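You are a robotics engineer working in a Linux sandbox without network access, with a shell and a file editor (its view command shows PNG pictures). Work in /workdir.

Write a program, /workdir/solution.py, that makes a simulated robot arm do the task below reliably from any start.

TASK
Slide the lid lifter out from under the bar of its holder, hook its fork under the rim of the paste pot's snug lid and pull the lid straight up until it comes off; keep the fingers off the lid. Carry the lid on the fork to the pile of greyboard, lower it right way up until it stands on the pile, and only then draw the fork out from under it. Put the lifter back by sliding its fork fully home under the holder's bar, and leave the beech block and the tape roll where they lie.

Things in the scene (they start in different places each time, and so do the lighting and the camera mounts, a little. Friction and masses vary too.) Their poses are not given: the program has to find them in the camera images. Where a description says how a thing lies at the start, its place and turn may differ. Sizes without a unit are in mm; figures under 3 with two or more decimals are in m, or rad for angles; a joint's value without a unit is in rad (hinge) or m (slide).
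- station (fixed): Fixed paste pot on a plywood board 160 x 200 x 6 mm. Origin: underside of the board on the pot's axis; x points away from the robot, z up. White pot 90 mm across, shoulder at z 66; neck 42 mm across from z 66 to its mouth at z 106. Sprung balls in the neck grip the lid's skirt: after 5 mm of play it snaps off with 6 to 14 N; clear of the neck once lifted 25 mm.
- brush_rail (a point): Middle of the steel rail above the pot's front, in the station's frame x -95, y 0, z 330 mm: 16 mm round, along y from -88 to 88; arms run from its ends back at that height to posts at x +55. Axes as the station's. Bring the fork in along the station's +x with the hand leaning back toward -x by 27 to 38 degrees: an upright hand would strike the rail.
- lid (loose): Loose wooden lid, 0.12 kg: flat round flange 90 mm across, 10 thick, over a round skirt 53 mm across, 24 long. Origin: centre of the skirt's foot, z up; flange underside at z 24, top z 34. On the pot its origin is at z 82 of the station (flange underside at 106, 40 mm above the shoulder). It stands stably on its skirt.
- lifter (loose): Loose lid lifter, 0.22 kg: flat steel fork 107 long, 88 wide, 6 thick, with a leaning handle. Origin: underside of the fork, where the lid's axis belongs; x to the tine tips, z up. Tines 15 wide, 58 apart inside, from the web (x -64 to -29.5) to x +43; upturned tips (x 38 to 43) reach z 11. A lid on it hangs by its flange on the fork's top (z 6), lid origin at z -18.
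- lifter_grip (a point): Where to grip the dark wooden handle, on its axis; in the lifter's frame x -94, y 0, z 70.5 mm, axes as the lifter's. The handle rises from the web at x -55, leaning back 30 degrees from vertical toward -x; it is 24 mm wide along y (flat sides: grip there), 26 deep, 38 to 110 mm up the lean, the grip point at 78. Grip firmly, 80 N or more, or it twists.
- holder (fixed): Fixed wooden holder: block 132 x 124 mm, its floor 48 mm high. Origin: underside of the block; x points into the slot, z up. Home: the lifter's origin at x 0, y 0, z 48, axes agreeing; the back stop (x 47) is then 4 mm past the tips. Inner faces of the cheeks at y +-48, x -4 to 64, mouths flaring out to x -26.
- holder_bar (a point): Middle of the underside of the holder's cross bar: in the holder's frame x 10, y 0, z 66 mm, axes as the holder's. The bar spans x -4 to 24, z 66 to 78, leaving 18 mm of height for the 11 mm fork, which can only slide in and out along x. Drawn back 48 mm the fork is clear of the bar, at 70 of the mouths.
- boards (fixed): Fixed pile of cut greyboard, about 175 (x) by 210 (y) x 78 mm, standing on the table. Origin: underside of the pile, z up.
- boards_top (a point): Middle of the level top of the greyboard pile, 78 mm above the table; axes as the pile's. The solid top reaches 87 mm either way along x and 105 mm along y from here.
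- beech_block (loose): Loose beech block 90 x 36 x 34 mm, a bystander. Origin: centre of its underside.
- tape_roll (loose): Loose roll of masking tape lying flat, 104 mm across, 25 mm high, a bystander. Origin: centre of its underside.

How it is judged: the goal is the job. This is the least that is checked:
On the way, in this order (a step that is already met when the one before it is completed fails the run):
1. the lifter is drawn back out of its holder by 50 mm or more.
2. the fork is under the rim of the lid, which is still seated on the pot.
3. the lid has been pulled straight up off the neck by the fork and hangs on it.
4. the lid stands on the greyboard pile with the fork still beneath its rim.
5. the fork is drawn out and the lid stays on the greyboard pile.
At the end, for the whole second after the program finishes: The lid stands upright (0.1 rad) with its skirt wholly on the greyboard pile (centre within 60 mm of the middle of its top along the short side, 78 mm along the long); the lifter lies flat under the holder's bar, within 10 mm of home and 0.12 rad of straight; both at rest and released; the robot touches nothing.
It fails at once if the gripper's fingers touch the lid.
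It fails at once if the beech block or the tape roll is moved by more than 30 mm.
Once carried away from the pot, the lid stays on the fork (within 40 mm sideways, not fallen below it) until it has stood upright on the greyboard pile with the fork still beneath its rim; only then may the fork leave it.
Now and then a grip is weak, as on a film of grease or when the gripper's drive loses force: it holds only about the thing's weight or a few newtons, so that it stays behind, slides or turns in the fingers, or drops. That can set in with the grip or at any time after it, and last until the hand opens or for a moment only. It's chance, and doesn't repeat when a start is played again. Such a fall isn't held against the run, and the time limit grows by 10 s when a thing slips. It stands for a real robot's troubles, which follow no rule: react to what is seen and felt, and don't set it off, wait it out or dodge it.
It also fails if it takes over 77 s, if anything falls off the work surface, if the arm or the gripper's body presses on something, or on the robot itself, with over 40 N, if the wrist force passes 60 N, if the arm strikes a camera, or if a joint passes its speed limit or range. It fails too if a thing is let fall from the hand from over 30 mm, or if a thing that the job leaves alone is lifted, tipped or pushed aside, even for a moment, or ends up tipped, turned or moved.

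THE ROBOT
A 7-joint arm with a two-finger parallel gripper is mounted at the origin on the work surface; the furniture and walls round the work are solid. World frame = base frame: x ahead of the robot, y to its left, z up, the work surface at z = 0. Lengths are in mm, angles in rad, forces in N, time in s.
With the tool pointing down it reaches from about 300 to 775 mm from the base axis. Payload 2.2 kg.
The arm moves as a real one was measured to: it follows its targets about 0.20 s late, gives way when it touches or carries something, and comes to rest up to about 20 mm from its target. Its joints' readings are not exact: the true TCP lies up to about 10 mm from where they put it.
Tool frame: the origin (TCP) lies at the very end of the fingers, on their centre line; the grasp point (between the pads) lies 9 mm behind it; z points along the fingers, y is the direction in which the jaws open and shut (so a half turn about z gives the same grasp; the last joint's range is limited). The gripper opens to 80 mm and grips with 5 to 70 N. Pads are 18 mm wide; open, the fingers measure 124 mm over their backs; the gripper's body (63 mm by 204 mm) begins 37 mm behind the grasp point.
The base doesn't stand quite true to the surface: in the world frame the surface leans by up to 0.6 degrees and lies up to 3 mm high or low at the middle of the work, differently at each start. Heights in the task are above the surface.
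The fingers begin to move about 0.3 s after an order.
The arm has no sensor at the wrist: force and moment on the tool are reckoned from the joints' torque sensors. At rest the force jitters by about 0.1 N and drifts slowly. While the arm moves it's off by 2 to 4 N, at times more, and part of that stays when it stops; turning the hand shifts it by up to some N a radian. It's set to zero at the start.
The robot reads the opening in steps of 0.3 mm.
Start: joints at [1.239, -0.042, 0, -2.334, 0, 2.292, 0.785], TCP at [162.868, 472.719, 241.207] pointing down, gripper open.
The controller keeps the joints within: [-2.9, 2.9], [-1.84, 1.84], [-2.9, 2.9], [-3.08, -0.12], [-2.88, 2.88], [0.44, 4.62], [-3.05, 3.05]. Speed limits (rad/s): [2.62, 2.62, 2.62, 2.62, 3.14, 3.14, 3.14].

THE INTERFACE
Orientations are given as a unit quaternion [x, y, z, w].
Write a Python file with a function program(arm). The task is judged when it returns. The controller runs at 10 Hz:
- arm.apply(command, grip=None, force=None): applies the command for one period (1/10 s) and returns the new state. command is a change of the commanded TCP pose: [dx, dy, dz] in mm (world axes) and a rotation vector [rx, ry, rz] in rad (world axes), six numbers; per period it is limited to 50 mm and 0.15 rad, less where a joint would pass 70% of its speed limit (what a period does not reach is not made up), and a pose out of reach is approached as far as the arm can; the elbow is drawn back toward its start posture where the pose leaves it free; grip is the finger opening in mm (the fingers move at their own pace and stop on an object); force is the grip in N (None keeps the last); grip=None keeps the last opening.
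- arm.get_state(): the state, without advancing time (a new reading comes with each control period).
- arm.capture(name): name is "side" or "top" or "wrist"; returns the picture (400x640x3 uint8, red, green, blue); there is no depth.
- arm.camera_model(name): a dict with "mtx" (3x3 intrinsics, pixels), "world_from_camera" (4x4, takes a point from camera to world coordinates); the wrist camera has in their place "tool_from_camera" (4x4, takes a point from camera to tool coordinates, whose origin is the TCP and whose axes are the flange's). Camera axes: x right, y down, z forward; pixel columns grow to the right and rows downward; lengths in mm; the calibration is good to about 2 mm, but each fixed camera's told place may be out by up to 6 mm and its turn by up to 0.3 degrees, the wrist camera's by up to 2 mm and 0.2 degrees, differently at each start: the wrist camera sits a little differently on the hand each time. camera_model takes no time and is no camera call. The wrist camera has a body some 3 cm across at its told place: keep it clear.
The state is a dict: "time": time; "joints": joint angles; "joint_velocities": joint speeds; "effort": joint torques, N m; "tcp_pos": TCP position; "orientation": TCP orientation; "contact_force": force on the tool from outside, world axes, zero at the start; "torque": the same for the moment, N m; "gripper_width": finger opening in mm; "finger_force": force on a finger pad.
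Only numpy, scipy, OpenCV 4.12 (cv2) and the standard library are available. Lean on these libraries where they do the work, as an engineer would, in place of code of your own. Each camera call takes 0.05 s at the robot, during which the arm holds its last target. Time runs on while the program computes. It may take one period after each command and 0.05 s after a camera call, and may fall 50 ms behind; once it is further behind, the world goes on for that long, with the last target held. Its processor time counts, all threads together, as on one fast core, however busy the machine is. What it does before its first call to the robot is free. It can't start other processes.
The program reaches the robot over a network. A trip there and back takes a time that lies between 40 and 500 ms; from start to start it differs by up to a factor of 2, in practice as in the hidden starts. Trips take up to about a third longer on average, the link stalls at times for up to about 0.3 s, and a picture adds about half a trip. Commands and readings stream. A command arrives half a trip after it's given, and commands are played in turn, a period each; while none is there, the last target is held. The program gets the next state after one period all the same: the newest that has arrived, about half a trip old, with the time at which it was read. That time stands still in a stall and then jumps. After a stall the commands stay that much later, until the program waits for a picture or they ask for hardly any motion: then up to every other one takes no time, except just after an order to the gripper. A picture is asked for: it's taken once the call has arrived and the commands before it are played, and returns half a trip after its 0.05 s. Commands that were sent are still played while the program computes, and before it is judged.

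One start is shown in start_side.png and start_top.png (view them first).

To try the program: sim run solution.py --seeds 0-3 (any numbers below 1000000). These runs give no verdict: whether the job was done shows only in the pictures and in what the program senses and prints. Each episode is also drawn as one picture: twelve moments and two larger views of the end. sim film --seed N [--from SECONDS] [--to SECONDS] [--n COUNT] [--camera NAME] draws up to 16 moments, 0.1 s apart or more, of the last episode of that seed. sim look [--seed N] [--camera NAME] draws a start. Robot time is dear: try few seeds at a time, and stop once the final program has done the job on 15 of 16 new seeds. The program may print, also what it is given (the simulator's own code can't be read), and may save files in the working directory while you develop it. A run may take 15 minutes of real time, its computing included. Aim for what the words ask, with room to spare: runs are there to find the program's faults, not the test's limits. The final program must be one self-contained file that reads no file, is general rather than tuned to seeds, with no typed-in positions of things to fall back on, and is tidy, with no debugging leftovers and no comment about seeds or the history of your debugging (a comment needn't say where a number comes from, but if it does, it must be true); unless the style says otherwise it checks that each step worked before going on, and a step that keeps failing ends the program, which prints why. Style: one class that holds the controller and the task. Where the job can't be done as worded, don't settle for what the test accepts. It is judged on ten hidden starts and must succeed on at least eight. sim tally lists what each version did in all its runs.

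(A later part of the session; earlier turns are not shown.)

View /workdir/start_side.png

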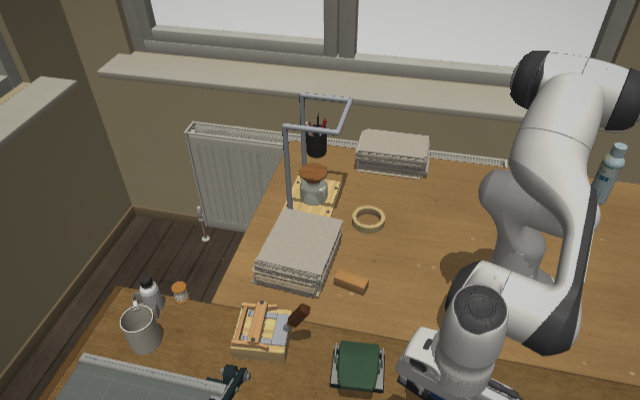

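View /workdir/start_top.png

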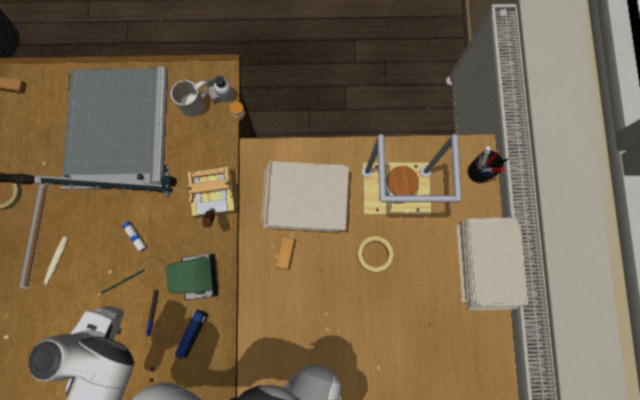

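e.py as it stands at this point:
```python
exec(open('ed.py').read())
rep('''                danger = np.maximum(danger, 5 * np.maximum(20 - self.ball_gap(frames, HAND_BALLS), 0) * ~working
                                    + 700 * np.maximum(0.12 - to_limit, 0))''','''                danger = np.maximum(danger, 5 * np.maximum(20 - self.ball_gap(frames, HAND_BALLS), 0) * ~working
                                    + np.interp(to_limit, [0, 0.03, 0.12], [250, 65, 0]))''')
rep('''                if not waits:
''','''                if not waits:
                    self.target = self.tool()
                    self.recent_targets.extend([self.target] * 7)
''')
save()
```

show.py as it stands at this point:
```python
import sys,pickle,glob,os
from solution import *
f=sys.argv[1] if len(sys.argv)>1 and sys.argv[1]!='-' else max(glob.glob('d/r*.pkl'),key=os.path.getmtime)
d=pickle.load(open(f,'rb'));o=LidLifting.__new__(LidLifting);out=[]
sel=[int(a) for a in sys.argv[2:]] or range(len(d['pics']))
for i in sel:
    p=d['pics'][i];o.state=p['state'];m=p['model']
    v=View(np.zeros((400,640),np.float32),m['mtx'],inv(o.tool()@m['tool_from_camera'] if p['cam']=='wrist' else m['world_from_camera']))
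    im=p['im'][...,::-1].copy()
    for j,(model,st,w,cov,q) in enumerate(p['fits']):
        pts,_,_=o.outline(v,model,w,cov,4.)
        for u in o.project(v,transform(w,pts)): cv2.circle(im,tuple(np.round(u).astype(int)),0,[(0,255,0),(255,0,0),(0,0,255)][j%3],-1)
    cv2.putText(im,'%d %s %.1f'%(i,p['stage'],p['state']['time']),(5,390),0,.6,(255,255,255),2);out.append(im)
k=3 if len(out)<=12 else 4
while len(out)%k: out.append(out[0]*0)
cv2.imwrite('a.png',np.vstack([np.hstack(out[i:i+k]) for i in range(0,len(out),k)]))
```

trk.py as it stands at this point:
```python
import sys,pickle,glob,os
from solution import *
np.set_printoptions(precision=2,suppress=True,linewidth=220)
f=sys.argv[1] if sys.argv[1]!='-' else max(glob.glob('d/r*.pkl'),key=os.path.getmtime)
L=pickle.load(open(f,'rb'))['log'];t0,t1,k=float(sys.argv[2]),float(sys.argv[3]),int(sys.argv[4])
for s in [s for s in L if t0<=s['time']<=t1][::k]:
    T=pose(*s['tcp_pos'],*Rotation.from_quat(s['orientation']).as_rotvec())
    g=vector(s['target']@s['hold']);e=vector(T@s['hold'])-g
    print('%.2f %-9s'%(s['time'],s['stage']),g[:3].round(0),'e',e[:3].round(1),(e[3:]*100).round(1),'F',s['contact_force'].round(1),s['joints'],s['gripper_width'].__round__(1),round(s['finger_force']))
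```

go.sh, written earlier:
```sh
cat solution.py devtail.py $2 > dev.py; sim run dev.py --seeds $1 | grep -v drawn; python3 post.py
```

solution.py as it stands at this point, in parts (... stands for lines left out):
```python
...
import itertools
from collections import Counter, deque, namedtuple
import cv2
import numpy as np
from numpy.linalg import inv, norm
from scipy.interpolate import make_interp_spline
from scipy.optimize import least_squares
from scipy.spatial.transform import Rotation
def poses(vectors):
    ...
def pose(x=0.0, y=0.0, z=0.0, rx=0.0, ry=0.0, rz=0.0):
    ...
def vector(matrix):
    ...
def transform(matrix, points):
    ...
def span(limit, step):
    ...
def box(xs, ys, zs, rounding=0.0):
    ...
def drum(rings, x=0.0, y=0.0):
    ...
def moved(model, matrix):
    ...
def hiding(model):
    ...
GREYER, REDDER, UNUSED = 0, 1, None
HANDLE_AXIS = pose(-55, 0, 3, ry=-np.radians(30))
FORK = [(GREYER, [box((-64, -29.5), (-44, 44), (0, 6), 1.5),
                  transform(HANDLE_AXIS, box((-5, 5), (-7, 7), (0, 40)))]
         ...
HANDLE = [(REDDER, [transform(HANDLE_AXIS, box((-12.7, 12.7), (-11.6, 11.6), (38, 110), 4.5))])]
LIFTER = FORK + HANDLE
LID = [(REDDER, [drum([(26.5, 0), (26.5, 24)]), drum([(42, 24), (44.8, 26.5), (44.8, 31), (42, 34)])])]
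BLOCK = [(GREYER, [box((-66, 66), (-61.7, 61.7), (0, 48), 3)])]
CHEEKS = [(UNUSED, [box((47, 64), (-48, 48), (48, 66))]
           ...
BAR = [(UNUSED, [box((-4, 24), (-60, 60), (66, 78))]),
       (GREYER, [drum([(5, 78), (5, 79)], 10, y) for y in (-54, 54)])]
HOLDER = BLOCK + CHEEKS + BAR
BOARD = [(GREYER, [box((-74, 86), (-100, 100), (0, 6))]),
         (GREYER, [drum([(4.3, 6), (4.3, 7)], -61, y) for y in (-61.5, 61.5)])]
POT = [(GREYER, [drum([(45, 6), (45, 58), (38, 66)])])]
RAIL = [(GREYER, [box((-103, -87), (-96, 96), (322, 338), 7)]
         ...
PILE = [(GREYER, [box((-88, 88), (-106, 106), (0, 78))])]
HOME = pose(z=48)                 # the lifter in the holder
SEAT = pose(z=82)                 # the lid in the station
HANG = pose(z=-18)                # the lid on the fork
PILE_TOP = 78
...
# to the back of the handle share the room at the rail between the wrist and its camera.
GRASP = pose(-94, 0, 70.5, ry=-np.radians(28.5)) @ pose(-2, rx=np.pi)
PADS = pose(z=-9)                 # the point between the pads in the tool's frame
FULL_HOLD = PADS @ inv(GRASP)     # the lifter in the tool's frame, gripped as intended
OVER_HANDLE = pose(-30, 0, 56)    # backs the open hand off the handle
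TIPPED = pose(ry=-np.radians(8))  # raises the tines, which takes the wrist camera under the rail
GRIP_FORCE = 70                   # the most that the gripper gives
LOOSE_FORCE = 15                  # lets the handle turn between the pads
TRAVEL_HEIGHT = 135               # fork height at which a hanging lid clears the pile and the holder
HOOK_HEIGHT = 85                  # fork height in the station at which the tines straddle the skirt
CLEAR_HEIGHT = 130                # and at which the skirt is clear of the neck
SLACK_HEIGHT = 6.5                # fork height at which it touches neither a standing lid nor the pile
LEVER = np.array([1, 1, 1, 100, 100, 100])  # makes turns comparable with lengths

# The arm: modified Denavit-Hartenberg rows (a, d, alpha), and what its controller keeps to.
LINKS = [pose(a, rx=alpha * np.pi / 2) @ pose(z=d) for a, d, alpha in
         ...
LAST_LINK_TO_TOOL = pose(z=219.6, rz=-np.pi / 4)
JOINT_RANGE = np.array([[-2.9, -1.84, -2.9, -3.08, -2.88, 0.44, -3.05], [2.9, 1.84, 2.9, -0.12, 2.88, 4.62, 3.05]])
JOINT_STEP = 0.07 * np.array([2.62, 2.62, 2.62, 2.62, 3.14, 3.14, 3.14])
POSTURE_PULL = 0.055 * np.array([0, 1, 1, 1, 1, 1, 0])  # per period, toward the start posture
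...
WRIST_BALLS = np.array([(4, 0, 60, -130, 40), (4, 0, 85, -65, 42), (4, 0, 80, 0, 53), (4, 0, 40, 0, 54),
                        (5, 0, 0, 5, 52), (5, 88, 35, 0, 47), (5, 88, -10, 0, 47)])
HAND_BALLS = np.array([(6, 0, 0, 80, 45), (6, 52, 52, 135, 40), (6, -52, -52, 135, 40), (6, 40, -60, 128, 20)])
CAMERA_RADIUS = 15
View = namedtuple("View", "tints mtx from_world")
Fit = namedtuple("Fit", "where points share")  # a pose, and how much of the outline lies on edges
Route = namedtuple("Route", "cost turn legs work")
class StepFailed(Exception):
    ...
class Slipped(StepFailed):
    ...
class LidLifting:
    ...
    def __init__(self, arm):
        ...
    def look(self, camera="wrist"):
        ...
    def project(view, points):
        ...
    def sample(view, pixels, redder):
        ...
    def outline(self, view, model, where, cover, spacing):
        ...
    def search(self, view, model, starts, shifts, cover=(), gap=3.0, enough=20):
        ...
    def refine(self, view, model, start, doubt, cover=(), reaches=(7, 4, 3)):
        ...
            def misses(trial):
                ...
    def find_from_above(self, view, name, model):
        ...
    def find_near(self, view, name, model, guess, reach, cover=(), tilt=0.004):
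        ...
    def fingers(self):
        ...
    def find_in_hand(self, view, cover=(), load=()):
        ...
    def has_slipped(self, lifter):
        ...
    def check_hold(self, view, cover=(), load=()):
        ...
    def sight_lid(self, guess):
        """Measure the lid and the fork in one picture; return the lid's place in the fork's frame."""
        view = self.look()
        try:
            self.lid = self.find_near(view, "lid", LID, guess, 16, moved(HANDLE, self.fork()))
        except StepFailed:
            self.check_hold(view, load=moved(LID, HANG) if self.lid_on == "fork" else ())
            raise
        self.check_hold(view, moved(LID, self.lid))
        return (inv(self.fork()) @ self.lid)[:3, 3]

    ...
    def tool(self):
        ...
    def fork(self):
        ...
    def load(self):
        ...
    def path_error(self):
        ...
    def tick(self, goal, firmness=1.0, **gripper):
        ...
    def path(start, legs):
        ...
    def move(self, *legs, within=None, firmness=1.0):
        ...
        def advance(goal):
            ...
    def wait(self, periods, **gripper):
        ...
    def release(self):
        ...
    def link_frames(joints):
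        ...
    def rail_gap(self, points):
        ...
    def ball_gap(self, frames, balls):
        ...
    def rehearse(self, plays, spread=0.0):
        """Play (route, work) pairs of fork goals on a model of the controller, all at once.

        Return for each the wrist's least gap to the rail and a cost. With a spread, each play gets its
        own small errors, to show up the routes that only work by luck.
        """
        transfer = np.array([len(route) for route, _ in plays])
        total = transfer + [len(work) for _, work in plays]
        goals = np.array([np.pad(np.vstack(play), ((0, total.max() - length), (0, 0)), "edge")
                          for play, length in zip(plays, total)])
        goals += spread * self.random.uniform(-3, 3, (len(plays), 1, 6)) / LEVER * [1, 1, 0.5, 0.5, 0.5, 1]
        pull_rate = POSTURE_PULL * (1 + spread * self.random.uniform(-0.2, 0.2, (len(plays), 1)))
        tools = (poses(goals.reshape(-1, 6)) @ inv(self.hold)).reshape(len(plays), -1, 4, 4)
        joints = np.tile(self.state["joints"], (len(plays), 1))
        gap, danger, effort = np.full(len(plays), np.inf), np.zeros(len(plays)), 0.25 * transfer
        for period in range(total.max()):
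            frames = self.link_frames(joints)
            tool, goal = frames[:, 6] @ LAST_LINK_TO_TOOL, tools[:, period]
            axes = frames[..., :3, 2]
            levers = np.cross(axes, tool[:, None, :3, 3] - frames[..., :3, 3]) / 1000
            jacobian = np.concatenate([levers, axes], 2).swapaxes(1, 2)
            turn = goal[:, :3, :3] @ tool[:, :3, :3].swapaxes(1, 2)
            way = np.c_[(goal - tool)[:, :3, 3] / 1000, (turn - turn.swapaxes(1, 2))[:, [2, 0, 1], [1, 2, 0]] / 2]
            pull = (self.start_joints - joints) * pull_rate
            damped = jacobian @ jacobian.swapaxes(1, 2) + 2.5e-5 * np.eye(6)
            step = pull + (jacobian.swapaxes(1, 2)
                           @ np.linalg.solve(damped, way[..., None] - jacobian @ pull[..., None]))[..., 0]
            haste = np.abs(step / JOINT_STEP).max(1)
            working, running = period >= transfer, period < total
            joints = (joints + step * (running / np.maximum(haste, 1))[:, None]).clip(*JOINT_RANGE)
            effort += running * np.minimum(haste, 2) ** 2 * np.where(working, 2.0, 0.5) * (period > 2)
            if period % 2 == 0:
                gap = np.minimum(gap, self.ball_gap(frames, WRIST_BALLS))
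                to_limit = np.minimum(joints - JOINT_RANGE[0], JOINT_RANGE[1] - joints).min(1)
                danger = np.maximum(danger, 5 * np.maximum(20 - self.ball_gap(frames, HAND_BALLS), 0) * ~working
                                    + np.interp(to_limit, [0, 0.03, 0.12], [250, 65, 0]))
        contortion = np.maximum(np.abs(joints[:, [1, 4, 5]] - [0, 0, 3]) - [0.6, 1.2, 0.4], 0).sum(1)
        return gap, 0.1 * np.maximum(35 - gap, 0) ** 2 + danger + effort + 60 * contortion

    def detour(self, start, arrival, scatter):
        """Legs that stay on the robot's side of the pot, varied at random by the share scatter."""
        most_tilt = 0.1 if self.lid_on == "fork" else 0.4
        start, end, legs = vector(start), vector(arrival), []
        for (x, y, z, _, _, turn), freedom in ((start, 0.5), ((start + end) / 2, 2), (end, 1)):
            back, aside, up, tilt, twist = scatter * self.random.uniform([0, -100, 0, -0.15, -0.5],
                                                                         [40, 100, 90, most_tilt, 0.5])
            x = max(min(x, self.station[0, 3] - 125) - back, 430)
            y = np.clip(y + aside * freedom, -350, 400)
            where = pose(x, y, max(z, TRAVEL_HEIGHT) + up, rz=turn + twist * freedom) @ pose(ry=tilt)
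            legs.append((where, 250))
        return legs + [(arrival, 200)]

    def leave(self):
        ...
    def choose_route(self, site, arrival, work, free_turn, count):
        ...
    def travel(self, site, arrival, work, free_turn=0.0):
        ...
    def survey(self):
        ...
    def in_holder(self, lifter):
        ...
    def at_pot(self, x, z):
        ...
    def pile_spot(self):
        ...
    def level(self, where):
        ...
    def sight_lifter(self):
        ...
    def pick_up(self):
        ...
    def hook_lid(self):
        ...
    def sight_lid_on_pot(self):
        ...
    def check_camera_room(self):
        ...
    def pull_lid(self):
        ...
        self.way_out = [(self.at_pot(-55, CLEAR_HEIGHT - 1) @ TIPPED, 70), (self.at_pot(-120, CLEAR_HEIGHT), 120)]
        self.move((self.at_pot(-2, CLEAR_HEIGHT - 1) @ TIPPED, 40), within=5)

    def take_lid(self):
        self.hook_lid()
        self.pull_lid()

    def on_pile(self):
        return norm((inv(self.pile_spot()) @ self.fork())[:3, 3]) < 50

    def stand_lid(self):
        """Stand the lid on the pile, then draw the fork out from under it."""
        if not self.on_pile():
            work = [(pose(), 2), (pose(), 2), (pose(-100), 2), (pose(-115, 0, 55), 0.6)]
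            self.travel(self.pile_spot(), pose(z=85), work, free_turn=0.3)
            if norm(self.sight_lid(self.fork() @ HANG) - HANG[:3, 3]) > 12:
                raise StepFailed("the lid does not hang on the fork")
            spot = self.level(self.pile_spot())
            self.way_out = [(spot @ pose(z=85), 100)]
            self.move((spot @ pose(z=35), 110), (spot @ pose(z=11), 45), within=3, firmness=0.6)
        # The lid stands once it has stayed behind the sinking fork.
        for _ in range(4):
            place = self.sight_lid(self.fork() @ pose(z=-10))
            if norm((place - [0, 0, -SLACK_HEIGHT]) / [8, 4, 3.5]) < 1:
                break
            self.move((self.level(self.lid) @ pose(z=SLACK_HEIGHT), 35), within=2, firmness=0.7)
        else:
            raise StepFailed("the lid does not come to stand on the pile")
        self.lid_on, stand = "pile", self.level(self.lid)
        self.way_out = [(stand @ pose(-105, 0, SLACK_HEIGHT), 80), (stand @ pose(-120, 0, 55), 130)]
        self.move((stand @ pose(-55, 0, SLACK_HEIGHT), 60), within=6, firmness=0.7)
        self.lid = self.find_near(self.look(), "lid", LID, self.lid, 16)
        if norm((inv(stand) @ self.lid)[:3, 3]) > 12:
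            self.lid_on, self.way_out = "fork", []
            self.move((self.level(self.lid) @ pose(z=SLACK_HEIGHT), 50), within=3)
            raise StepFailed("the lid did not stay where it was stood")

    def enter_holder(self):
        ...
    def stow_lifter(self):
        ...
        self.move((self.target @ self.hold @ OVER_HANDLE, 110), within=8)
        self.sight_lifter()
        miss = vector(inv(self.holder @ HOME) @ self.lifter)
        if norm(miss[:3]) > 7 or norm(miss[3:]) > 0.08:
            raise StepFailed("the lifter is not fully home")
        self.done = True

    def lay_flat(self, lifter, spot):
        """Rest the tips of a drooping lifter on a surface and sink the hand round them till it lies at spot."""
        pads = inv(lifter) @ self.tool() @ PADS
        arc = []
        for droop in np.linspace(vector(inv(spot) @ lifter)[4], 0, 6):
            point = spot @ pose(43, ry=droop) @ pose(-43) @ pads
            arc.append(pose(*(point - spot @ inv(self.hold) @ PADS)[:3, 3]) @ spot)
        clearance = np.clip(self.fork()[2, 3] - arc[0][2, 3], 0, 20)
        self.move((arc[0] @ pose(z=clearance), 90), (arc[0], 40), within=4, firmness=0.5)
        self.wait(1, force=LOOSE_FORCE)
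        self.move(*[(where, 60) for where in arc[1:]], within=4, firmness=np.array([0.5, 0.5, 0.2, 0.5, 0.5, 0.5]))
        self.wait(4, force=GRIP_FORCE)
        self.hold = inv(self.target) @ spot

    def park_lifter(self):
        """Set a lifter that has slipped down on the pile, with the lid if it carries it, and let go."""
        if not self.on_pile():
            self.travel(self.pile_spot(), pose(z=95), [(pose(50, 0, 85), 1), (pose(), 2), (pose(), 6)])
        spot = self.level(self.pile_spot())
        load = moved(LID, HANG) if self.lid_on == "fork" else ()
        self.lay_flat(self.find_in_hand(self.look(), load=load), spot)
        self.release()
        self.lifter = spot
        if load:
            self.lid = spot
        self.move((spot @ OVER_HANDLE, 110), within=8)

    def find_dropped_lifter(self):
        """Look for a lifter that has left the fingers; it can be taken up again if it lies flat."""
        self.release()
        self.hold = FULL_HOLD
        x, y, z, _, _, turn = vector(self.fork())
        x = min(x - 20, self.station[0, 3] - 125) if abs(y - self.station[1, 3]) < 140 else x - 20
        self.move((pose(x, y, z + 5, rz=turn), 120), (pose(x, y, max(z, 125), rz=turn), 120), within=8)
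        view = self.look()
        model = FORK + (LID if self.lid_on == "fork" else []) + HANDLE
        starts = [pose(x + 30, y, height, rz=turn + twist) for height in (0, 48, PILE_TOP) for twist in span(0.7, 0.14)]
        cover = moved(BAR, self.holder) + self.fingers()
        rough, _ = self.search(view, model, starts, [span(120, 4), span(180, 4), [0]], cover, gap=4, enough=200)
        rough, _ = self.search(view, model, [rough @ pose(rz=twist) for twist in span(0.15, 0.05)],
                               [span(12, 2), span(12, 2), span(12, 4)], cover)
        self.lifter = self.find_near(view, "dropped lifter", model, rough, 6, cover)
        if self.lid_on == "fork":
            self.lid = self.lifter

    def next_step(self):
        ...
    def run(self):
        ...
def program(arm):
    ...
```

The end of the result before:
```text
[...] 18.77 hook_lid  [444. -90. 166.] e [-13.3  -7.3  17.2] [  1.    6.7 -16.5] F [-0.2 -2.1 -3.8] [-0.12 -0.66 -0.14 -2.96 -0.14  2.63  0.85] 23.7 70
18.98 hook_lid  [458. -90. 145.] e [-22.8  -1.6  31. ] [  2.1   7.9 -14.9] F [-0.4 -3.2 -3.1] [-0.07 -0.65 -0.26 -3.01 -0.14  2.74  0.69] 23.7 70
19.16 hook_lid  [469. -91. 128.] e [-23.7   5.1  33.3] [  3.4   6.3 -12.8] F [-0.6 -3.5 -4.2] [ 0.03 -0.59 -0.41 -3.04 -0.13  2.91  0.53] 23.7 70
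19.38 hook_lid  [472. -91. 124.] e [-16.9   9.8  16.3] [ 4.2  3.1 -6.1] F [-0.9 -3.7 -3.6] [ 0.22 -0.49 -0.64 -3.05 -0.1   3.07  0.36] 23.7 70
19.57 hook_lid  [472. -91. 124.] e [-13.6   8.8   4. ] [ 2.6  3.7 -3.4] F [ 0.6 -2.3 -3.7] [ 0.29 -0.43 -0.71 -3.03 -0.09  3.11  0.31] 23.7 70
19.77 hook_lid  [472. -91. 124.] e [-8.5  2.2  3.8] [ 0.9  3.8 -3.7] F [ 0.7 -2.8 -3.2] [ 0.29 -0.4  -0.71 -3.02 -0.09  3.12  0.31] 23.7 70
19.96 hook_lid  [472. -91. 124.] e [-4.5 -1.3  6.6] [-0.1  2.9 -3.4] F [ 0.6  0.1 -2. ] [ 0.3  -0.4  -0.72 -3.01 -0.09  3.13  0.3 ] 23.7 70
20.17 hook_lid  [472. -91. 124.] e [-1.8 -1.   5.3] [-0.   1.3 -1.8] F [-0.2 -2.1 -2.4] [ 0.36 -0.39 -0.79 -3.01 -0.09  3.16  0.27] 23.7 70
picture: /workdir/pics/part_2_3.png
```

```bash
cd /workdir && cp solution.py v5.py && cat > e.py <<'E'
exec(open('ed.py').read())
rep('''        for period in range(total.max()):
''','''        lost = np.zeros((len(plays), 6))  # motion that the speed limits cut off, until it is trimmed out
        for period in range(total.max()):
''')
rep('''            pull = (self.start_joints - joints) * pull_rate
''','''            way -= lost
            pull = (self.start_joints - joints) * pull_rate
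''')
rep('''            effort += running * np.minimum(haste, 2) ** 2 * np.where(working, 2.0, 0.5) * (period > 2)
''','''            lost = 0.93 * lost + way * (1 - 1 / np.maximum(haste, 1))[:, None]
            effort += running * (np.minimum(haste, 2) ** 2 * np.where(working, 2.0, 0.5) * (period > 2)
                                 + 60 * norm(lost[:, :3], axis=1))
''')
rep('''            legs.append((where, 250))''','''            legs.append((where, 250 - 130 * scatter * self.random.uniform() ** 3))''')
save()
E
python3 e.py; export OMP_NUM_THREADS=1 OPENBLAS_NUM_THREADS=1; time python3 fake.py 160
```

View /workdir/pics/part_2_3.png

```text
t [41.6  43.35 44.99 47.9  51.72 53.34 60.4 ]
clr [13.16 24.04 33.72 39.65 42.08 42.58 43.08]
cam [ 2.22  3.73  4.36  6.43  8.88 10.13 11.7 ]
l7 [10.48 11.47 13.49 15.56 17.38 18.17 19.02]
lim [0.04 0.05 0.09 0.14 0.19 0.22 0.24]
et [ 8.03  8.72  9.54 12.71 17.65 23.78 42.15]
ew [ 6.13  6.39  6.7   8.06 11.38 12.83 17.6 ]
n [4. 4. 4. 4. 4. 5. 6.]
ct [0.85 0.87 0.88 0.92 1.12 1.28 1.88]
q2 [0.47 0.52 0.53 0.64 0.77 0.84 0.92]
low [190.71 192.02 192.95 213.51 230.61 232.34 237.9 ]
done 1.0
47 t 48 clr 39 cam 3 n 4 take_lid [[662.35, 267.98, -0.09], [601.03, -36.5, 0.19], [626.05, -315.15, -0.17]] []
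80 t 48 clr 40 cam 2 n 4 take_lid [[652.44, 270.82, -0.1], [633.71, -4.29, -0.11], [634.91, -310.31, -0.1]] []
89 t 50 clr 28 cam 6 n 5 take_lid [[628.21, 270.09, 0.21], [647.26, -5.92, 0.08], [608.67, -323.13, -0.17]] []
98 t 51 clr 18 cam 9 n 5 stow_lifter [[616.53, -316.76, -0.18], [588.66, -56.52, -0.11], [612.99, 179.39, -0.11]] []
104 t 50 clr 37 cam 9 n 6 take_lid [[643.82, -65.15, -0.05], [636.59, -313.09, 0.17], [615.01, 259.98, 0.13]] []
106 t 52 clr 35 cam 6 n 5 take_lid [[600.34, -36.61, -0.09], [596.1, 185.96, -0.09], [589.42, -233.38, 0.07]] []
111 t 60 clr 38 cam 11 n 5 take_lid [[662.5, -14.32, -0.13], [593.74, 235.78, 0.15], [600.8, -252.08, -0.08]] ["take_lid: the fork is not under the lid's rim"]
126 t 56 clr 43 cam 6 n 5 take_lid [[593.32, -28.99, -0.01], [599.33, -313.08, -0.11], [647.38, 292.24, -0.21]] []
130 t 55 clr 31 cam 5 n 5 leave_take_lid [[642.2, -286.33, -0.26], [585.76, -54.82, 0.0], [645.27, 180.14, -0.02]] []
143 t 50 clr 36 cam 9 n 5 stow_lifter [[595.04, -257.76, -0.08], [594.31, -14.76, -0.03], [655.56, 235.73, -0.06]] []
Counter({'stow_lifter': 1, 'pick_up': 1})

real	2m47.949s
user	10m36.396s
sys	0m15.877s
```

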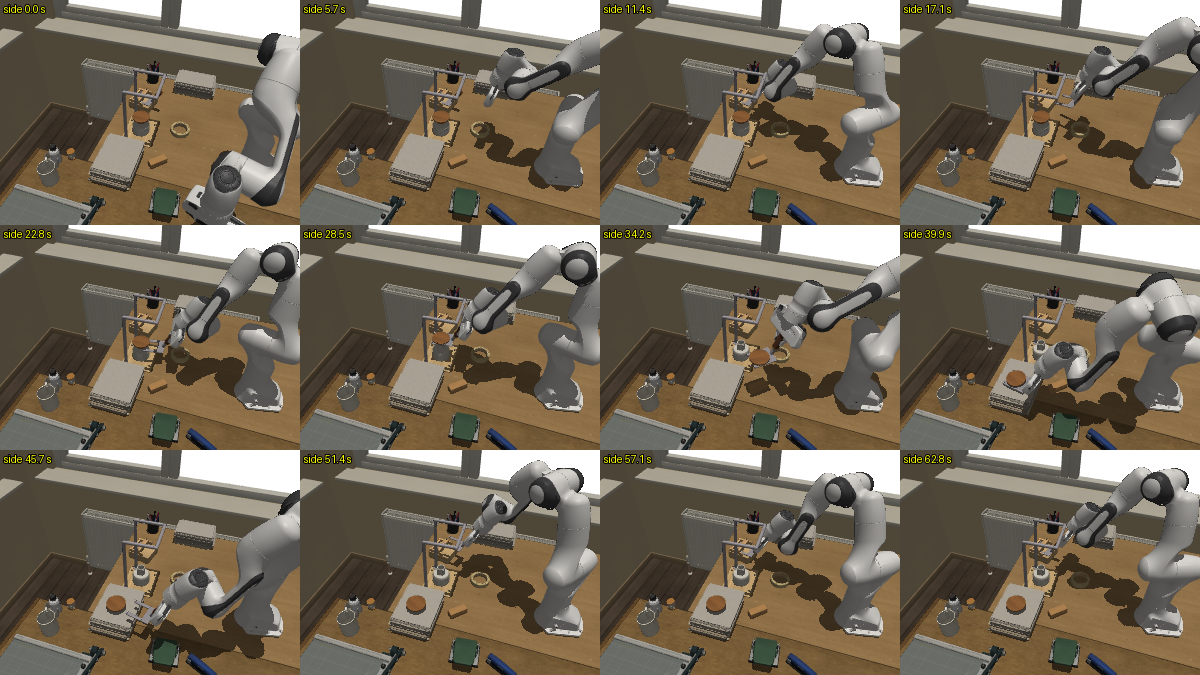

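```bash
cd /workdir && cat > weak.tpl <<'E'

def _meddle(s,k):
    st=s.__dict__.setdefault('w',dict(n=0,on=False,over=False))
    if s.o.stage=='STAGE' and not st['over']:
        st['n']+=1
        if st['n']==TICK: st['on']=True; s.o.say('WEAK')
    if st['on']:
        if k.get('grip',0)==80: st['on']=False; st['over']=True
        else: k=dict(k,force=5)
    return k
Spy.meddle=_meddle
E
sed 's/STAGE/stand_lid/;s/TICK/25/' weak.tpl > wA.py; sed 's/STAGE/stow_lifter/;s/TICK/20/' weak.tpl > wC.py; sed 's/STAGE/pull_lid/;s/TICK/2/' weak.tpl > wB.py
sh go.sh 10 wA.py; grep -A60 WEAK $(ls -t d/*.txt|head -1) | cut -c1-160;  sh go.sh 11 wC.py; grep -A60 WEAK $(ls -t d/*.txt|head -1) | cut -c1-160
```

```text
seed 10: ran (55.6 s, 2.51 s of it while the program computed)
  peaks (forces smoothed over 0.04 s; joint_speed as a share of its limit): {'wrist_N': 9.39, 'joint_speed': 0.63}
  printed:
    d/r4b7efa
    stand_lid: the lifter has moved in the fingers; trying again.
    pick_up: the lifter is not seen where it should be; trying again.
    pick_up: the lifter is not seen where it should be; trying again.
    Gave up at pick_up: the lifter is not seen where it should be.
1 run
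d/r4b7efa arm 40 (pull_lid sph 7 q5 0.22) link7 16 cam 7.1 (pull_lid 29.7) max|q3| 2.44 limit 0.08
 32.5 WEAK
 38.5   moved err [1.7 6.0 -5.4 | 0.005 0.007 0.006] F [-0.5  1.7 -4.2] q [ 0.12  0.47 -0.76  2.92]
 38.5    rehearse 1 gap 271 cost 4
 38.8    hold [-9.3 -2.0 5.5 | 0.002 -1.121 0.023] q 0.97
 38.8 !! stand_lid Slipped('the lifter has moved in the fingers')
 38.8 PARK_LIFTER
 38.8    rehearse 128 gap 292 cost 8
 42.6   moved err [-2.4 4.1 -4.5 | 0.006 0.007 -0.003] F [ 1.3  1.4 -3.1] q [ 0.08  0.29 -0.74  2.85]
 42.6    rehearse 1 gap 292 cost 1
 42.8    hold [-9.2 -2.0 6.5 | 0.000 -1.048 0.018] q 0.78
 42.8 LAY_FLAT
 46.0   moved err [2.5 0.5 3.0 | -0.004 -0.005 -0.002] F [2.5 1.8 0.4] q [ 0.38  0.01 -0.47  2.78]
 50.6   moved err [2.8 1.4 16.4 | 0.014 -0.013 -0.005] F [3.2 0.4 5.8] q [ 0.24 -0.41 -0.93  3.05]
 53.4   moved err [2.6 2.2 -5.7 | 0.007 -0.002 0.001] F [2.4 1.5 0.9] q [ 0.08 -0.38 -0.87  2.95]
 53.4 PICK_UP
 53.7 !! pick_up StepFailed('the lifter is not seen where it should be')
 53.7 PICK_UP
 54.0 !! pick_up StepFailed('the lifter is not seen where it should be')
 54.0 PICK_UP
 54.3 !! pick_up StepFailed('the lifter is not seen where it should be')
 54.3 END False
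seed 11: ran (57.43 s, 2.64 s of it while the program computed)
  peaks (forces smoothed over 0.04 s; joint_speed as a share of its limit): {'wrist_N': 9.61, 'joint_speed': 0.67}
  printed:
    d/r792d22
    The lid stands on the pile and the lifter is home.
1 run
d/r792d22 arm 40 (pull_lid sph 7 q5 0.10) link7 13 cam 6.2 (pull_lid 27.3) max|q3| 2.62 limit 0.10
 43.4 WEAK
 45.1   moved err [-3.0 1.6 -1.7 | -0.011 0.013 0.009] F [-4.   1.8 -4.3] q [-0.11 -1.27  0.21  3.21]
 45.1    rehearse 1 gap 184 cost 6
 45.3    hold [-4.2 0.1 0.1 | -0.001 -0.627 0.002] q 0.99
 45.3    holder [617.1 -244.9 3.0 | -0.021 -0.016 -0.222] d [2.1 1.4 -1.0 | 0.000 -0.002 -0.006] q 0.92 in fork  
 45.3 LAY_FLAT
 47.1   moved err [-1.2 0.8 1.0 | -0.001 -0.007 0.005] F [-3.9  1.7 -1.7] q [-0.21 -2.6  -0.07  3.18]
 50.7   moved err [-2.3 1.3 2.8 | 0.000 0.003 0.003] F [-4.1  2.4 -2.3] q [-0.33 -2.36  0.47  3.43]
 53.0   moved err [-1.8 -0.9 0.9 | -0.011 -0.006 0.006] F [-3.7  2.1 -2. ] q [-0.4  -2.59  0.79  3.36]
 53.2    hold [-4.0 0.1 2.3 | -0.001 -0.036 0.000] q 0.96
 53.2    holder [612.7 -245.4 -0.2 | -0.022 -0.021 -0.218] d [-4.2 -1.4 -3.1 | -0.000 -0.006 0.003] q 0.67 in fork  
 55.6   moved err [3.8 -0.3 -5.7 | 0.003 -0.004 0.006] F [-2.4  1.7 -0.5] q [-0.2  -2.49  0.54  3.24]
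 55.9    holder [613.0 -244.5 0.2 | -0.022 -0.024 -0.218] d [0.1 0.9 0.4 | 0.001 -0.003 0.000] q 1.00 in fork  
 55.9    lifter [611.9 -242.9 49.1 | -0.013 -0.013 -0.221] d [1.4 0.1 -0.4 | 0.015 -0.016 -0.007] q 1.00 in fork  
 55.9    holder [613.0 -244.1 -0.2 | -0.014 -0.014 -0.216] d [-0.1 0.4 -0.4 | -0.000 -0.001 0.003] q 0.90 in fork  
 55.9 END True
```

```bash
cd /workdir && python3 show.py d/r4b7efa.pkl 7 8 9 10; sim film --seed 10 --from 38 --to 54 --n 12 | tail -1;  python3 trk.py d/r4b7efa.pkl 42.6 53.4 3
```

View /workdir/a.png

```text
picture: /workdir/pics/part_3_10.png
42.64 park_lifter [638. 200. 177.] e [-2.1  4.2 -4.5] [ 0.6  0.7 -0.3] F [ 1.3  1.4 -3.1] [ 0.05  0.08  0.29 -2.36 -0.74  2.85  1.82] 23.9 5
43.27 lay_flat  [642. 200. 177.] e [-2.8  0.5 -2.8] [ 0.   0.3 -0.3] F [ 1.   0.3 -3.1] [ 0.09  0.08  0.24 -2.35 -0.74  2.85  1.81] 23.9 5
43.58 lay_flat  [665. 198. 177.] e [-17.1   0.    2.9] [-0.6 -0.7  0. ] F [ 0.6 -0.1 -2.1] [ 0.11  0.09  0.21 -2.33 -0.74  2.84  1.8 ] 23.9 5
43.87 lay_flat  [691. 197. 177.] e [-21.1  -1.6   5.3] [-0.6 -1.  -0.1] F [ 1.9  0.6 -2.7] [ 0.13  0.13  0.18 -2.27 -0.71  2.83  1.76] 23.9 5
44.17 lay_flat  [717. 195. 178.] e [-21.8  -1.    2.2] [-0.5 -0.5 -0.1] F [-0.3  0.5 -1.9] [ 0.16  0.2   0.15 -2.19 -0.67  2.82  1.7 ] 23.9 5
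44.48 lay_flat  [744. 193. 178.] e [-19.8   0.2   2.7] [-0.3 -0.7 -0. ] F [ 0.5  1.3 -1.7] [ 0.17  0.26  0.12 -2.1  -0.62  2.81  1.64] 23.9 5
44.76 lay_flat  [766. 192. 178.] e [-15.4  -0.    6. ] [-0.2 -1.2 -0.1] F [ 2.1  1.9 -1.5] [ 0.19  0.32  0.1  -2.01 -0.57  2.79  1.59] 23.9 5
45.08 lay_flat  [770. 192. 178.] e [-1.   0.5  4.5] [-0.2 -1.  -0. ] F [ 1.6  2.4 -0.6] [ 0.21  0.37  0.08 -1.95 -0.53  2.78  1.54] 23.9 5
45.37 lay_flat  [770. 192. 178.] e [2.6 0.6 3.5] [-0.3 -0.9  0.1] F [ 1.9  2.1 -0.2] [ 0.23  0.38  0.05 -1.93 -0.51  2.78  1.52] 23.9 5
45.67 lay_flat  [770. 192. 178.] e [2.6 0.5 3.2] [-0.4 -0.7 -0. ] F [2.3 1.8 0.2] [ 0.25  0.38  0.03 -1.93 -0.49  2.78  1.51] 23.9 5
45.96 lay_flat  [770. 192. 178.] e [2.5 0.4 3. ] [-0.5 -0.5 -0.2] F [2.5 1.8 0.4] [ 0.27  0.38  0.01 -1.93 -0.47  2.78  1.5 ] 23.9 5
46.27 lay_flat  [770. 192. 178.] e [3.  0.2 3. ] [-0.5 -0.4 -0.3] F [2.5 1.7 0.4] [ 0.29  0.38 -0.01 -1.93 -0.45  2.78  1.49] 23.9 5
46.58 lay_flat  [759. 193. 177.] e [13.4  0.3  4.6] [-0.9 -0.5 -0.3] F [3.  1.3 1.6] [ 0.31  0.38 -0.03 -1.93 -0.45  2.78  1.49] 23.9 5
46.88 lay_flat  [742. 193. 174.] e [24.5  2.2  6. ] [-1.5 -0.6  0.6] F [3.8 2.2 3.3] [ 0.34  0.37 -0.06 -1.95 -0.45  2.79  1.49] 24.2 5
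47.17 lay_flat  [726. 194. 169.] e [26.   4.1 10.1] [-0.9 -0.7  1.3] F [4.1 2.2 4.3] [ 0.37  0.33 -0.08 -2.01 -0.45  2.81  1.49] 24.2 5
47.47 lay_flat  [710. 195. 163.] e [23.4  1.5  5.4] [-0.3  0.6  0.5] F [0.5 1.9 2.4] [ 0.4   0.31 -0.11 -2.07 -0.45  2.84  1.52] 24.2 5
47.77 lay_flat  [695. 196. 155.] e [16.1 -1.1 -8.9] [-1.1  2.6  0.2] F [ 1.8  1.9 -1.6] [ 0.44  0.3  -0.14 -2.14 -0.49  2.87  1.57] 23.9 5
48.03 lay_flat  [680. 197. 146.] e [16.7 -1.7 -6.3] [-1.3  1.8  0.3] F [ 1.4  1.7 -3.1] [ 0.47  0.28 -0.18 -2.19 -0.55  2.9   1.63] 23.9 5
48.38 lay_flat  [667. 198. 135.] e [10.5 -1.8 -1.4] [-1.2  0.8  0.2] F [ 0.8  2.5 -0. ] [ 0.53  0.25 -0.23 -2.25 -0.64  2.94  1.73] 23.9 5
48.67 lay_flat  [655. 198. 123.] e [ 8.8 -2.5  3. ] [-1.   0.3  0.1] F [ 2.3 -0.3 -3. ] [ 0.56  0.24 -0.27 -2.29 -0.72  2.97  1.81] 23.9 5
48.98 lay_flat  [645. 199. 110.] e [ 5.3 -2.3  5.5] [-0.9  0.1  0.1] F [ 2.3  1.3 -1.9] [ 0.6   0.24 -0.31 -2.32 -0.8   3.    1.9 ] 23.9 5
49.27 lay_flat  [635. 199.  96.] e [ 3.1 -2.3 11.4] [-0.5 -0.4  0. ] F [ 0.2 -0.1  3.9] [ 0.64  0.24 -0.36 -2.35 -0.9   3.02  2.  ] 23.9 5
49.58 lay_flat  [632. 199.  91.] e [ 4.3 -3.  17.9] [ 0.3 -2.3 -0.2] F [ 2.6 -0.8  6.4] [ 0.69  0.24 -0.41 -2.35 -0.98  3.05  2.09] 23.9 5
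49.86 lay_flat  [632. 199.  91.] e [ 3.8 -2.5 18. ] [ 0.6 -2.4 -0.3] F [ 3.  -0.1  5.3] [ 0.69  0.24 -0.42 -2.36 -0.99  3.05  2.1 ] 23.9 5
50.17 lay_flat  [632. 199.  91.] e [ 3.1 -0.2 17.1] [ 1.4 -1.9 -1. ] F [ 3.  -0.4  3.8] [ 0.69  0.24 -0.41 -2.36 -0.96  3.05  2.09] 23.9 5
50.48 lay_flat  [632. 199.  91.] e [ 2.7  1.3 16.6] [ 1.5 -1.5 -0.7] F [ 3.1 -0.1  5. ] [ 0.69  0.24 -0.41 -2.36 -0.94  3.05  2.06] 23.9 5
50.77 lay_flat  [632. 199.  91.] e [ 2.9  1.1 16.1] [ 1.2 -1.2 -0.3] F [ 3.5 -0.6  6.6] [ 0.69  0.24 -0.41 -2.36 -0.92  3.05  2.05] 23.9 5
51.08 lay_flat  [639. 199.  82.] e [ 3.  1. 16.] [ 1.2 -1.1 -0.3] F [ 3.  -0.3  6.2] [ 0.69  0.24 -0.41 -2.36 -0.92  3.05  2.04] 23.9 5
51.38 lay_flat  [639. 199.  82.] e [ 3.1  0.8 15.9] [ 1.2 -1.  -0.3] F [ 2.8 -0.6  6.6] [ 0.69  0.24 -0.41 -2.36 -0.91  3.05  2.03] 23.9 5
51.67 lay_flat  [639. 199.  82.] e [-5.8 -1.2 -0.6] [-0.1  1.3 -0.2] F [1.  1.9 0.3] [ 0.7   0.26 -0.41 -2.37 -0.91  3.05  2.03] 45.5 0
51.97 lay_flat  [639. 199.  82.] e [-6.7 -0.4 -2.7] [-0.1  1.7 -0.3] F [0.8 1.  1.8] [ 0.7   0.26 -0.41 -2.37 -0.9   3.05  2.03] 74.6 0
52.27 lay_flat  [633. 200.  92.] e [ -1.1  -0.2 -12.8] [-0.1  1.7 -0.3] F [1.9 0.9 1. ] [ 0.7   0.26 -0.41 -2.37 -0.9   3.05  2.03] 80.1 0
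52.57 lay_flat  [619. 201. 119.] e [ 14.3   1.6 -35.8] [-0.   1.1  0.1] F [ 1.  -0.5  0. ] [ 0.72  0.26 -0.42 -2.37 -0.9   3.05  2.03] 80.1 0
52.88 lay_flat  [609. 201. 137.] e [ 22.3   4.2 -25.9] [ 0.4 -0.8  0.3] F [ 2.6  1.8 -0.2] [ 0.73  0.19 -0.42 -2.39 -0.89  3.01  2.01] 80.1 0
53.17 lay_flat  [609. 201. 138.] e [11.1  3.8 -5.5] [ 0.4 -1.   0.2] F [3.7 2.7 0.1] [ 0.73  0.1  -0.4  -2.43 -0.87  2.96  1.99] 80.1 0
```

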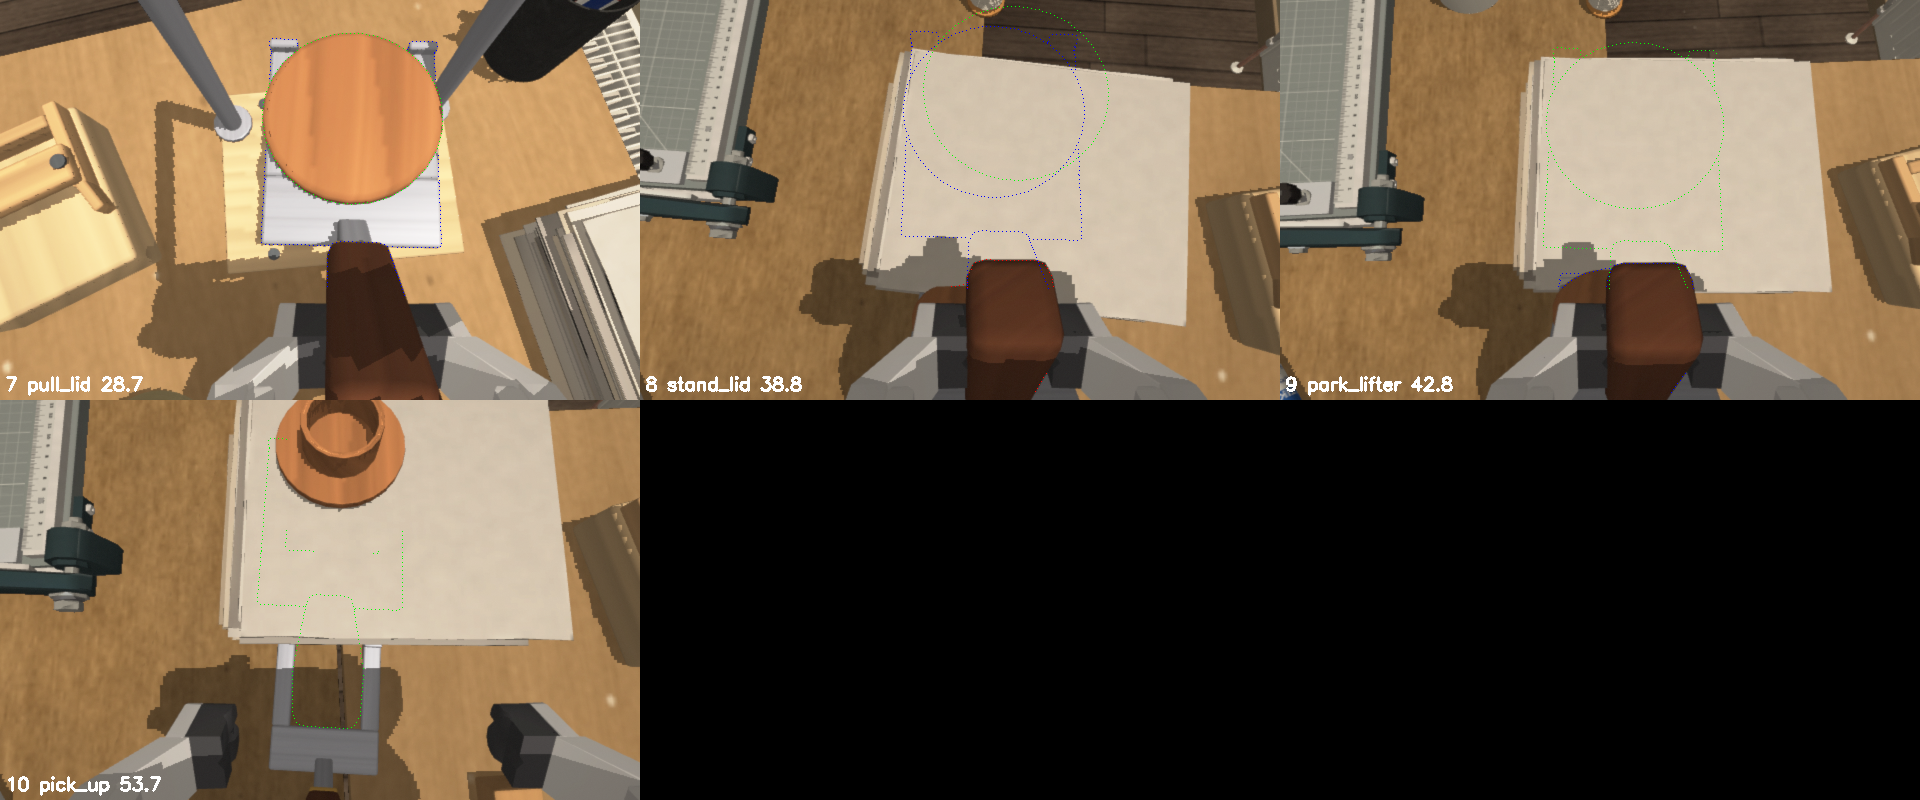

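View /workdir/pics/part_3_10.png

```bash
cd /workdir && grep -l -i "slipped" old/*.txt | while read f; do echo $f; grep -B3 -A14 -m1 Slipped $f | cut -c1-150; done | head -90
```

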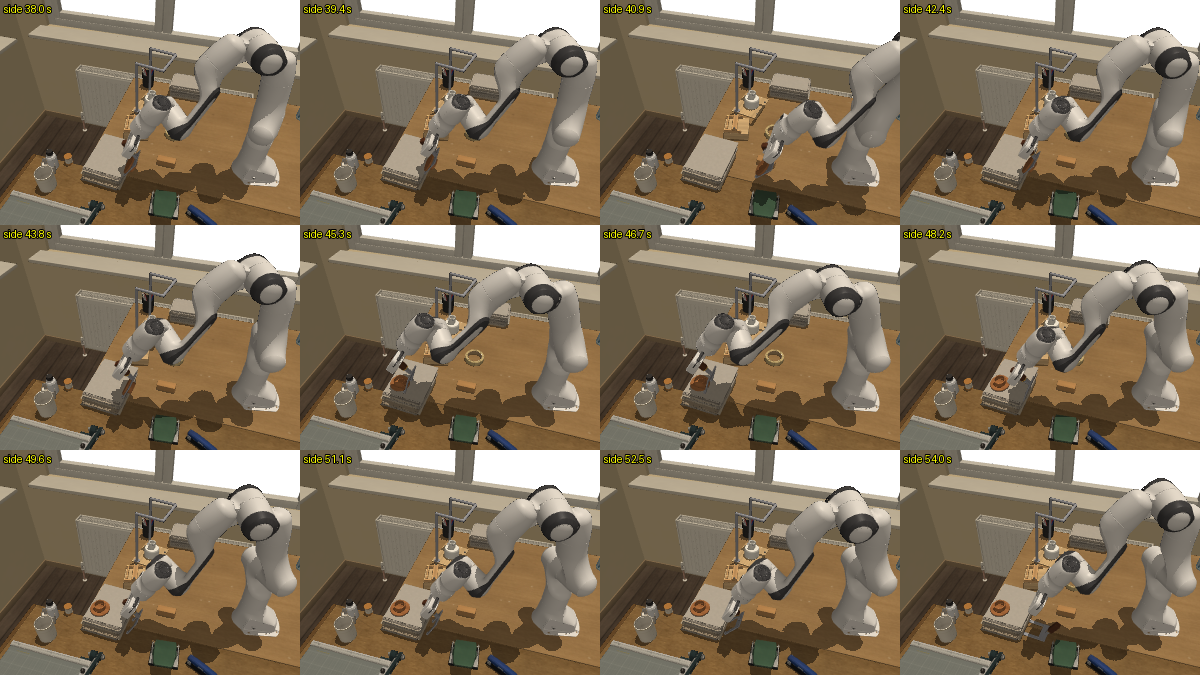

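```text
old/r346949.txt
 15.0   moved err [-0.2 5.2 -0.3 | 0.025 0.001 0.013] F [-0.4 -1.6  0.1] q [-0.34 -1.72 -0.26  3.01]
 15.0    rehearse 1 gap 36 cost 5
 15.3    hold [-7.8 0.3 4.9 | 0.002 -0.136 0.005] q 1.00
 15.3 !! hook_lid Slipped('the lifter has moved in the fingers')
 15.3 PARK_LIFTER
 15.3    rehearse 128 gap 149 cost 8
 18.6   moved err [-4.6 -2.3 1.7 | 0.004 -0.007 -0.010] F [ 1.  -1.3 -1. ] q [-0.02 -0.17 -0.14  2.98]
 18.6    rehearse 1 gap 159 cost 0
 18.8    hold [-8.1 0.5 5.1 | 0.004 -0.133 0.007] q 0.96
 18.8 LAY_FLAT
 21.8   moved err [3.3 -0.5 3.1 | 0.004 -0.007 -0.003] F [ 2.5 -2.6  1.4] q [ 0.2  -0.11 -0.1   3.16]
 23.1   moved err [3.4 -0.0 1.8 | 0.006 -0.003 -0.004] F [ 1.7 -1.9 -0.5] q [ 0.23 -0.12 -0.09  3.21]
 25.7   moved err [5.1 0.4 -4.0 | -0.004 -0.012 0.008] F [ 1.1 -0.7  1.9] q [ 0.03 -0.34 -0.19  3.12]
 25.7 PICK_UP
 25.9    lifter [652.3 -15.2 85.5 | 0.000 -0.001 -0.053] d [2.5 2.8 1.7 | 0.000 -0.001 0.017] q 0.93 in fork  
 28.5   moved err [-0.0 -0.2 1.9 | 0.001 0.002 -0.003] F [ 1. -2.  1.] q [ 0.23 -0.1   0.01  3.22]
 29.9    hold [-0.4 0.1 2.0 | 0.002 0.022 0.005] q 0.90
 29.9 HOOK_LID
```

```bash
cd /workdir && cat > e.py <<'E'
exec(open('ed.py').read())
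rep('''LOOSE_FORCE = 15                  #''','''LOOSE_FORCE = 8                   #''')
rep('''TRAVEL_HEIGHT = 135               # fork height at which a hanging lid clears the pile and the holder
''','''TRAVEL_HEIGHT = 135               # fork height at which it clears the pile and the holder
DANGLE_HEIGHT = 105               # fork height over a surface that it would clear even dangling from the pads
''')
rep('''        most_tilt = 0.1 if self.lid_on == "fork" else 0.4
''','''        most_tilt = 0.1 if self.lid_on == "fork" else 0.4
''')
rep('''            where = pose(x, y, max(z, TRAVEL_HEIGHT) + up, rz=turn + twist * freedom) @ pose(ry=tilt)''',
'''            where = pose(x, y, max(z, TRAVEL_HEIGHT) + up, rz=turn + twist * freedom) @ pose(ry=tilt)''')
block("    def on_pile(self","        # The lid stands once",'''    def over_pile(self):
        return norm((inv(self.pile_spot()) @ self.fork())[:2, 3]) < 50

    def stand_lid(self):
        """Stand the lid on the pile, then draw the fork out from under it."""
        if not self.over_pile():
            work = [(pose(), 2.2), (pose(), 2), (pose(-100), 2), (pose(-115, 0, 55), 0.6)]
            self.travel(self.pile_spot(), pose(z=DANGLE_HEIGHT), work, free_turn=0.3)
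            self.sight_lid(self.fork() @ HANG)
        spot = self.level(self.pile_spot())
        self.way_out = [(spot @ pose(z=DANGLE_HEIGHT), 100)]
        if (inv(spot) @ self.fork())[2, 3] > 30:
            if norm((inv(self.fork()) @ self.lid)[:3, 3] - HANG[:3, 3]) > 12:
                raise StepFailed("the lid does not hang on the fork")
            self.move((spot @ pose(z=35), 120), (spot @ pose(z=11), 45), within=3, firmness=0.6)
''')
block("    def lay_flat(self","    def find_dropped_lifter",'''    def lay_flat(self, lifter, spot, load=()):
        """Rest the tips of a drooping lifter on a surface and sink the hand round them till it lies at spot."""
        pads = inv(lifter) @ self.tool() @ PADS
        arc = []
        for droop in np.linspace(vector(inv(spot) @ lifter)[4], 0, 6):
            point = spot @ pose(43, 0, -2, ry=droop) @ pose(-43) @ pads
            arc.append(pose(*(point - spot @ inv(self.hold) @ PADS)[:3, 3]) @ spot)
        rise = max(arc[0][2, 3] + 20 - self.fork()[2, 3], 0)
        self.move((pose(z=rise) @ self.target @ self.hold, 100), (arc[0] @ pose(z=20), 130), (arc[0], 40),
                  within=5, firmness=0.5)
        self.wait(1, force=LOOSE_FORCE)
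        try:
            self.move(*[(where, 70) for where in arc[1:]], within=5, firmness=np.array([5, 5, 2, 5, 5, 5]) / 10)
        finally:
            self.wait(3, force=GRIP_FORCE)
        self.hold = inv(self.target) @ spot @ pose(z=-2)
        lifter = self.find_in_hand(self.look(), load=load)
        self.hold = inv(self.tool()) @ lifter
        if abs(vector(inv(spot) @ lifter)[4]) > 0.15:
            raise StepFailed("the lifter does not lie flat")

    def park_lifter(self):
        """Set a lifter that has slipped down on the pile, with the lid if it carries it, and let go."""
        if not self.over_pile():
            self.travel(self.pile_spot(), pose(z=DANGLE_HEIGHT), [(pose(50, 0, 85), 1), (pose(), 2), (pose(), 6)])
        load = moved(LID, pose(z=-10)) if self.lid_on == "fork" else ()
        self.lay_flat(self.find_in_hand(self.look(), load=load), self.level(self.pile_spot()), load)
        self.lifter = self.fork()
        if load:
            self.lid = self.lifter
        self.release()
        self.move((self.target @ self.hold @ OVER_HANDLE, 110), within=8)

''')
rep("moved(LID, pose(z=-10)) if","moved(LID, HANG) if")
save()
E
python3 e.py; grep -n "on_pile\b" solution.py; sed -n '/def detour/,/return legs/p' solution.py
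```

```text
    def detour(self, start, arrival, scatter):
        """Legs that stay on the robot's side of the pot, varied at random by the share scatter."""
        most_tilt = 0.1 if self.lid_on == "fork" else 0.4
        start, end, legs = vector(start), vector(arrival), []
        for (x, y, z, _, _, turn), freedom in ((start, 0.5), ((start + end) / 2, 2), (end, 1)):
            back, aside, up, tilt, twist = scatter * self.random.uniform([0, -100, 0, -0.15, -0.5],
                                                                         [40, 100, 90, most_tilt, 0.5])
            x = max(min(x, self.station[0, 3] - 125) - back, 430)
            y = np.clip(y + aside * freedom, -350, 400)
            where = pose(x, y, max(z, TRAVEL_HEIGHT) + up, rz=turn + twist * freedom) @ pose(ry=tilt)
            legs.append((where, 250 - 130 * scatter * self.random.uniform() ** 3))
        return legs + [(arrival, 200)]
```

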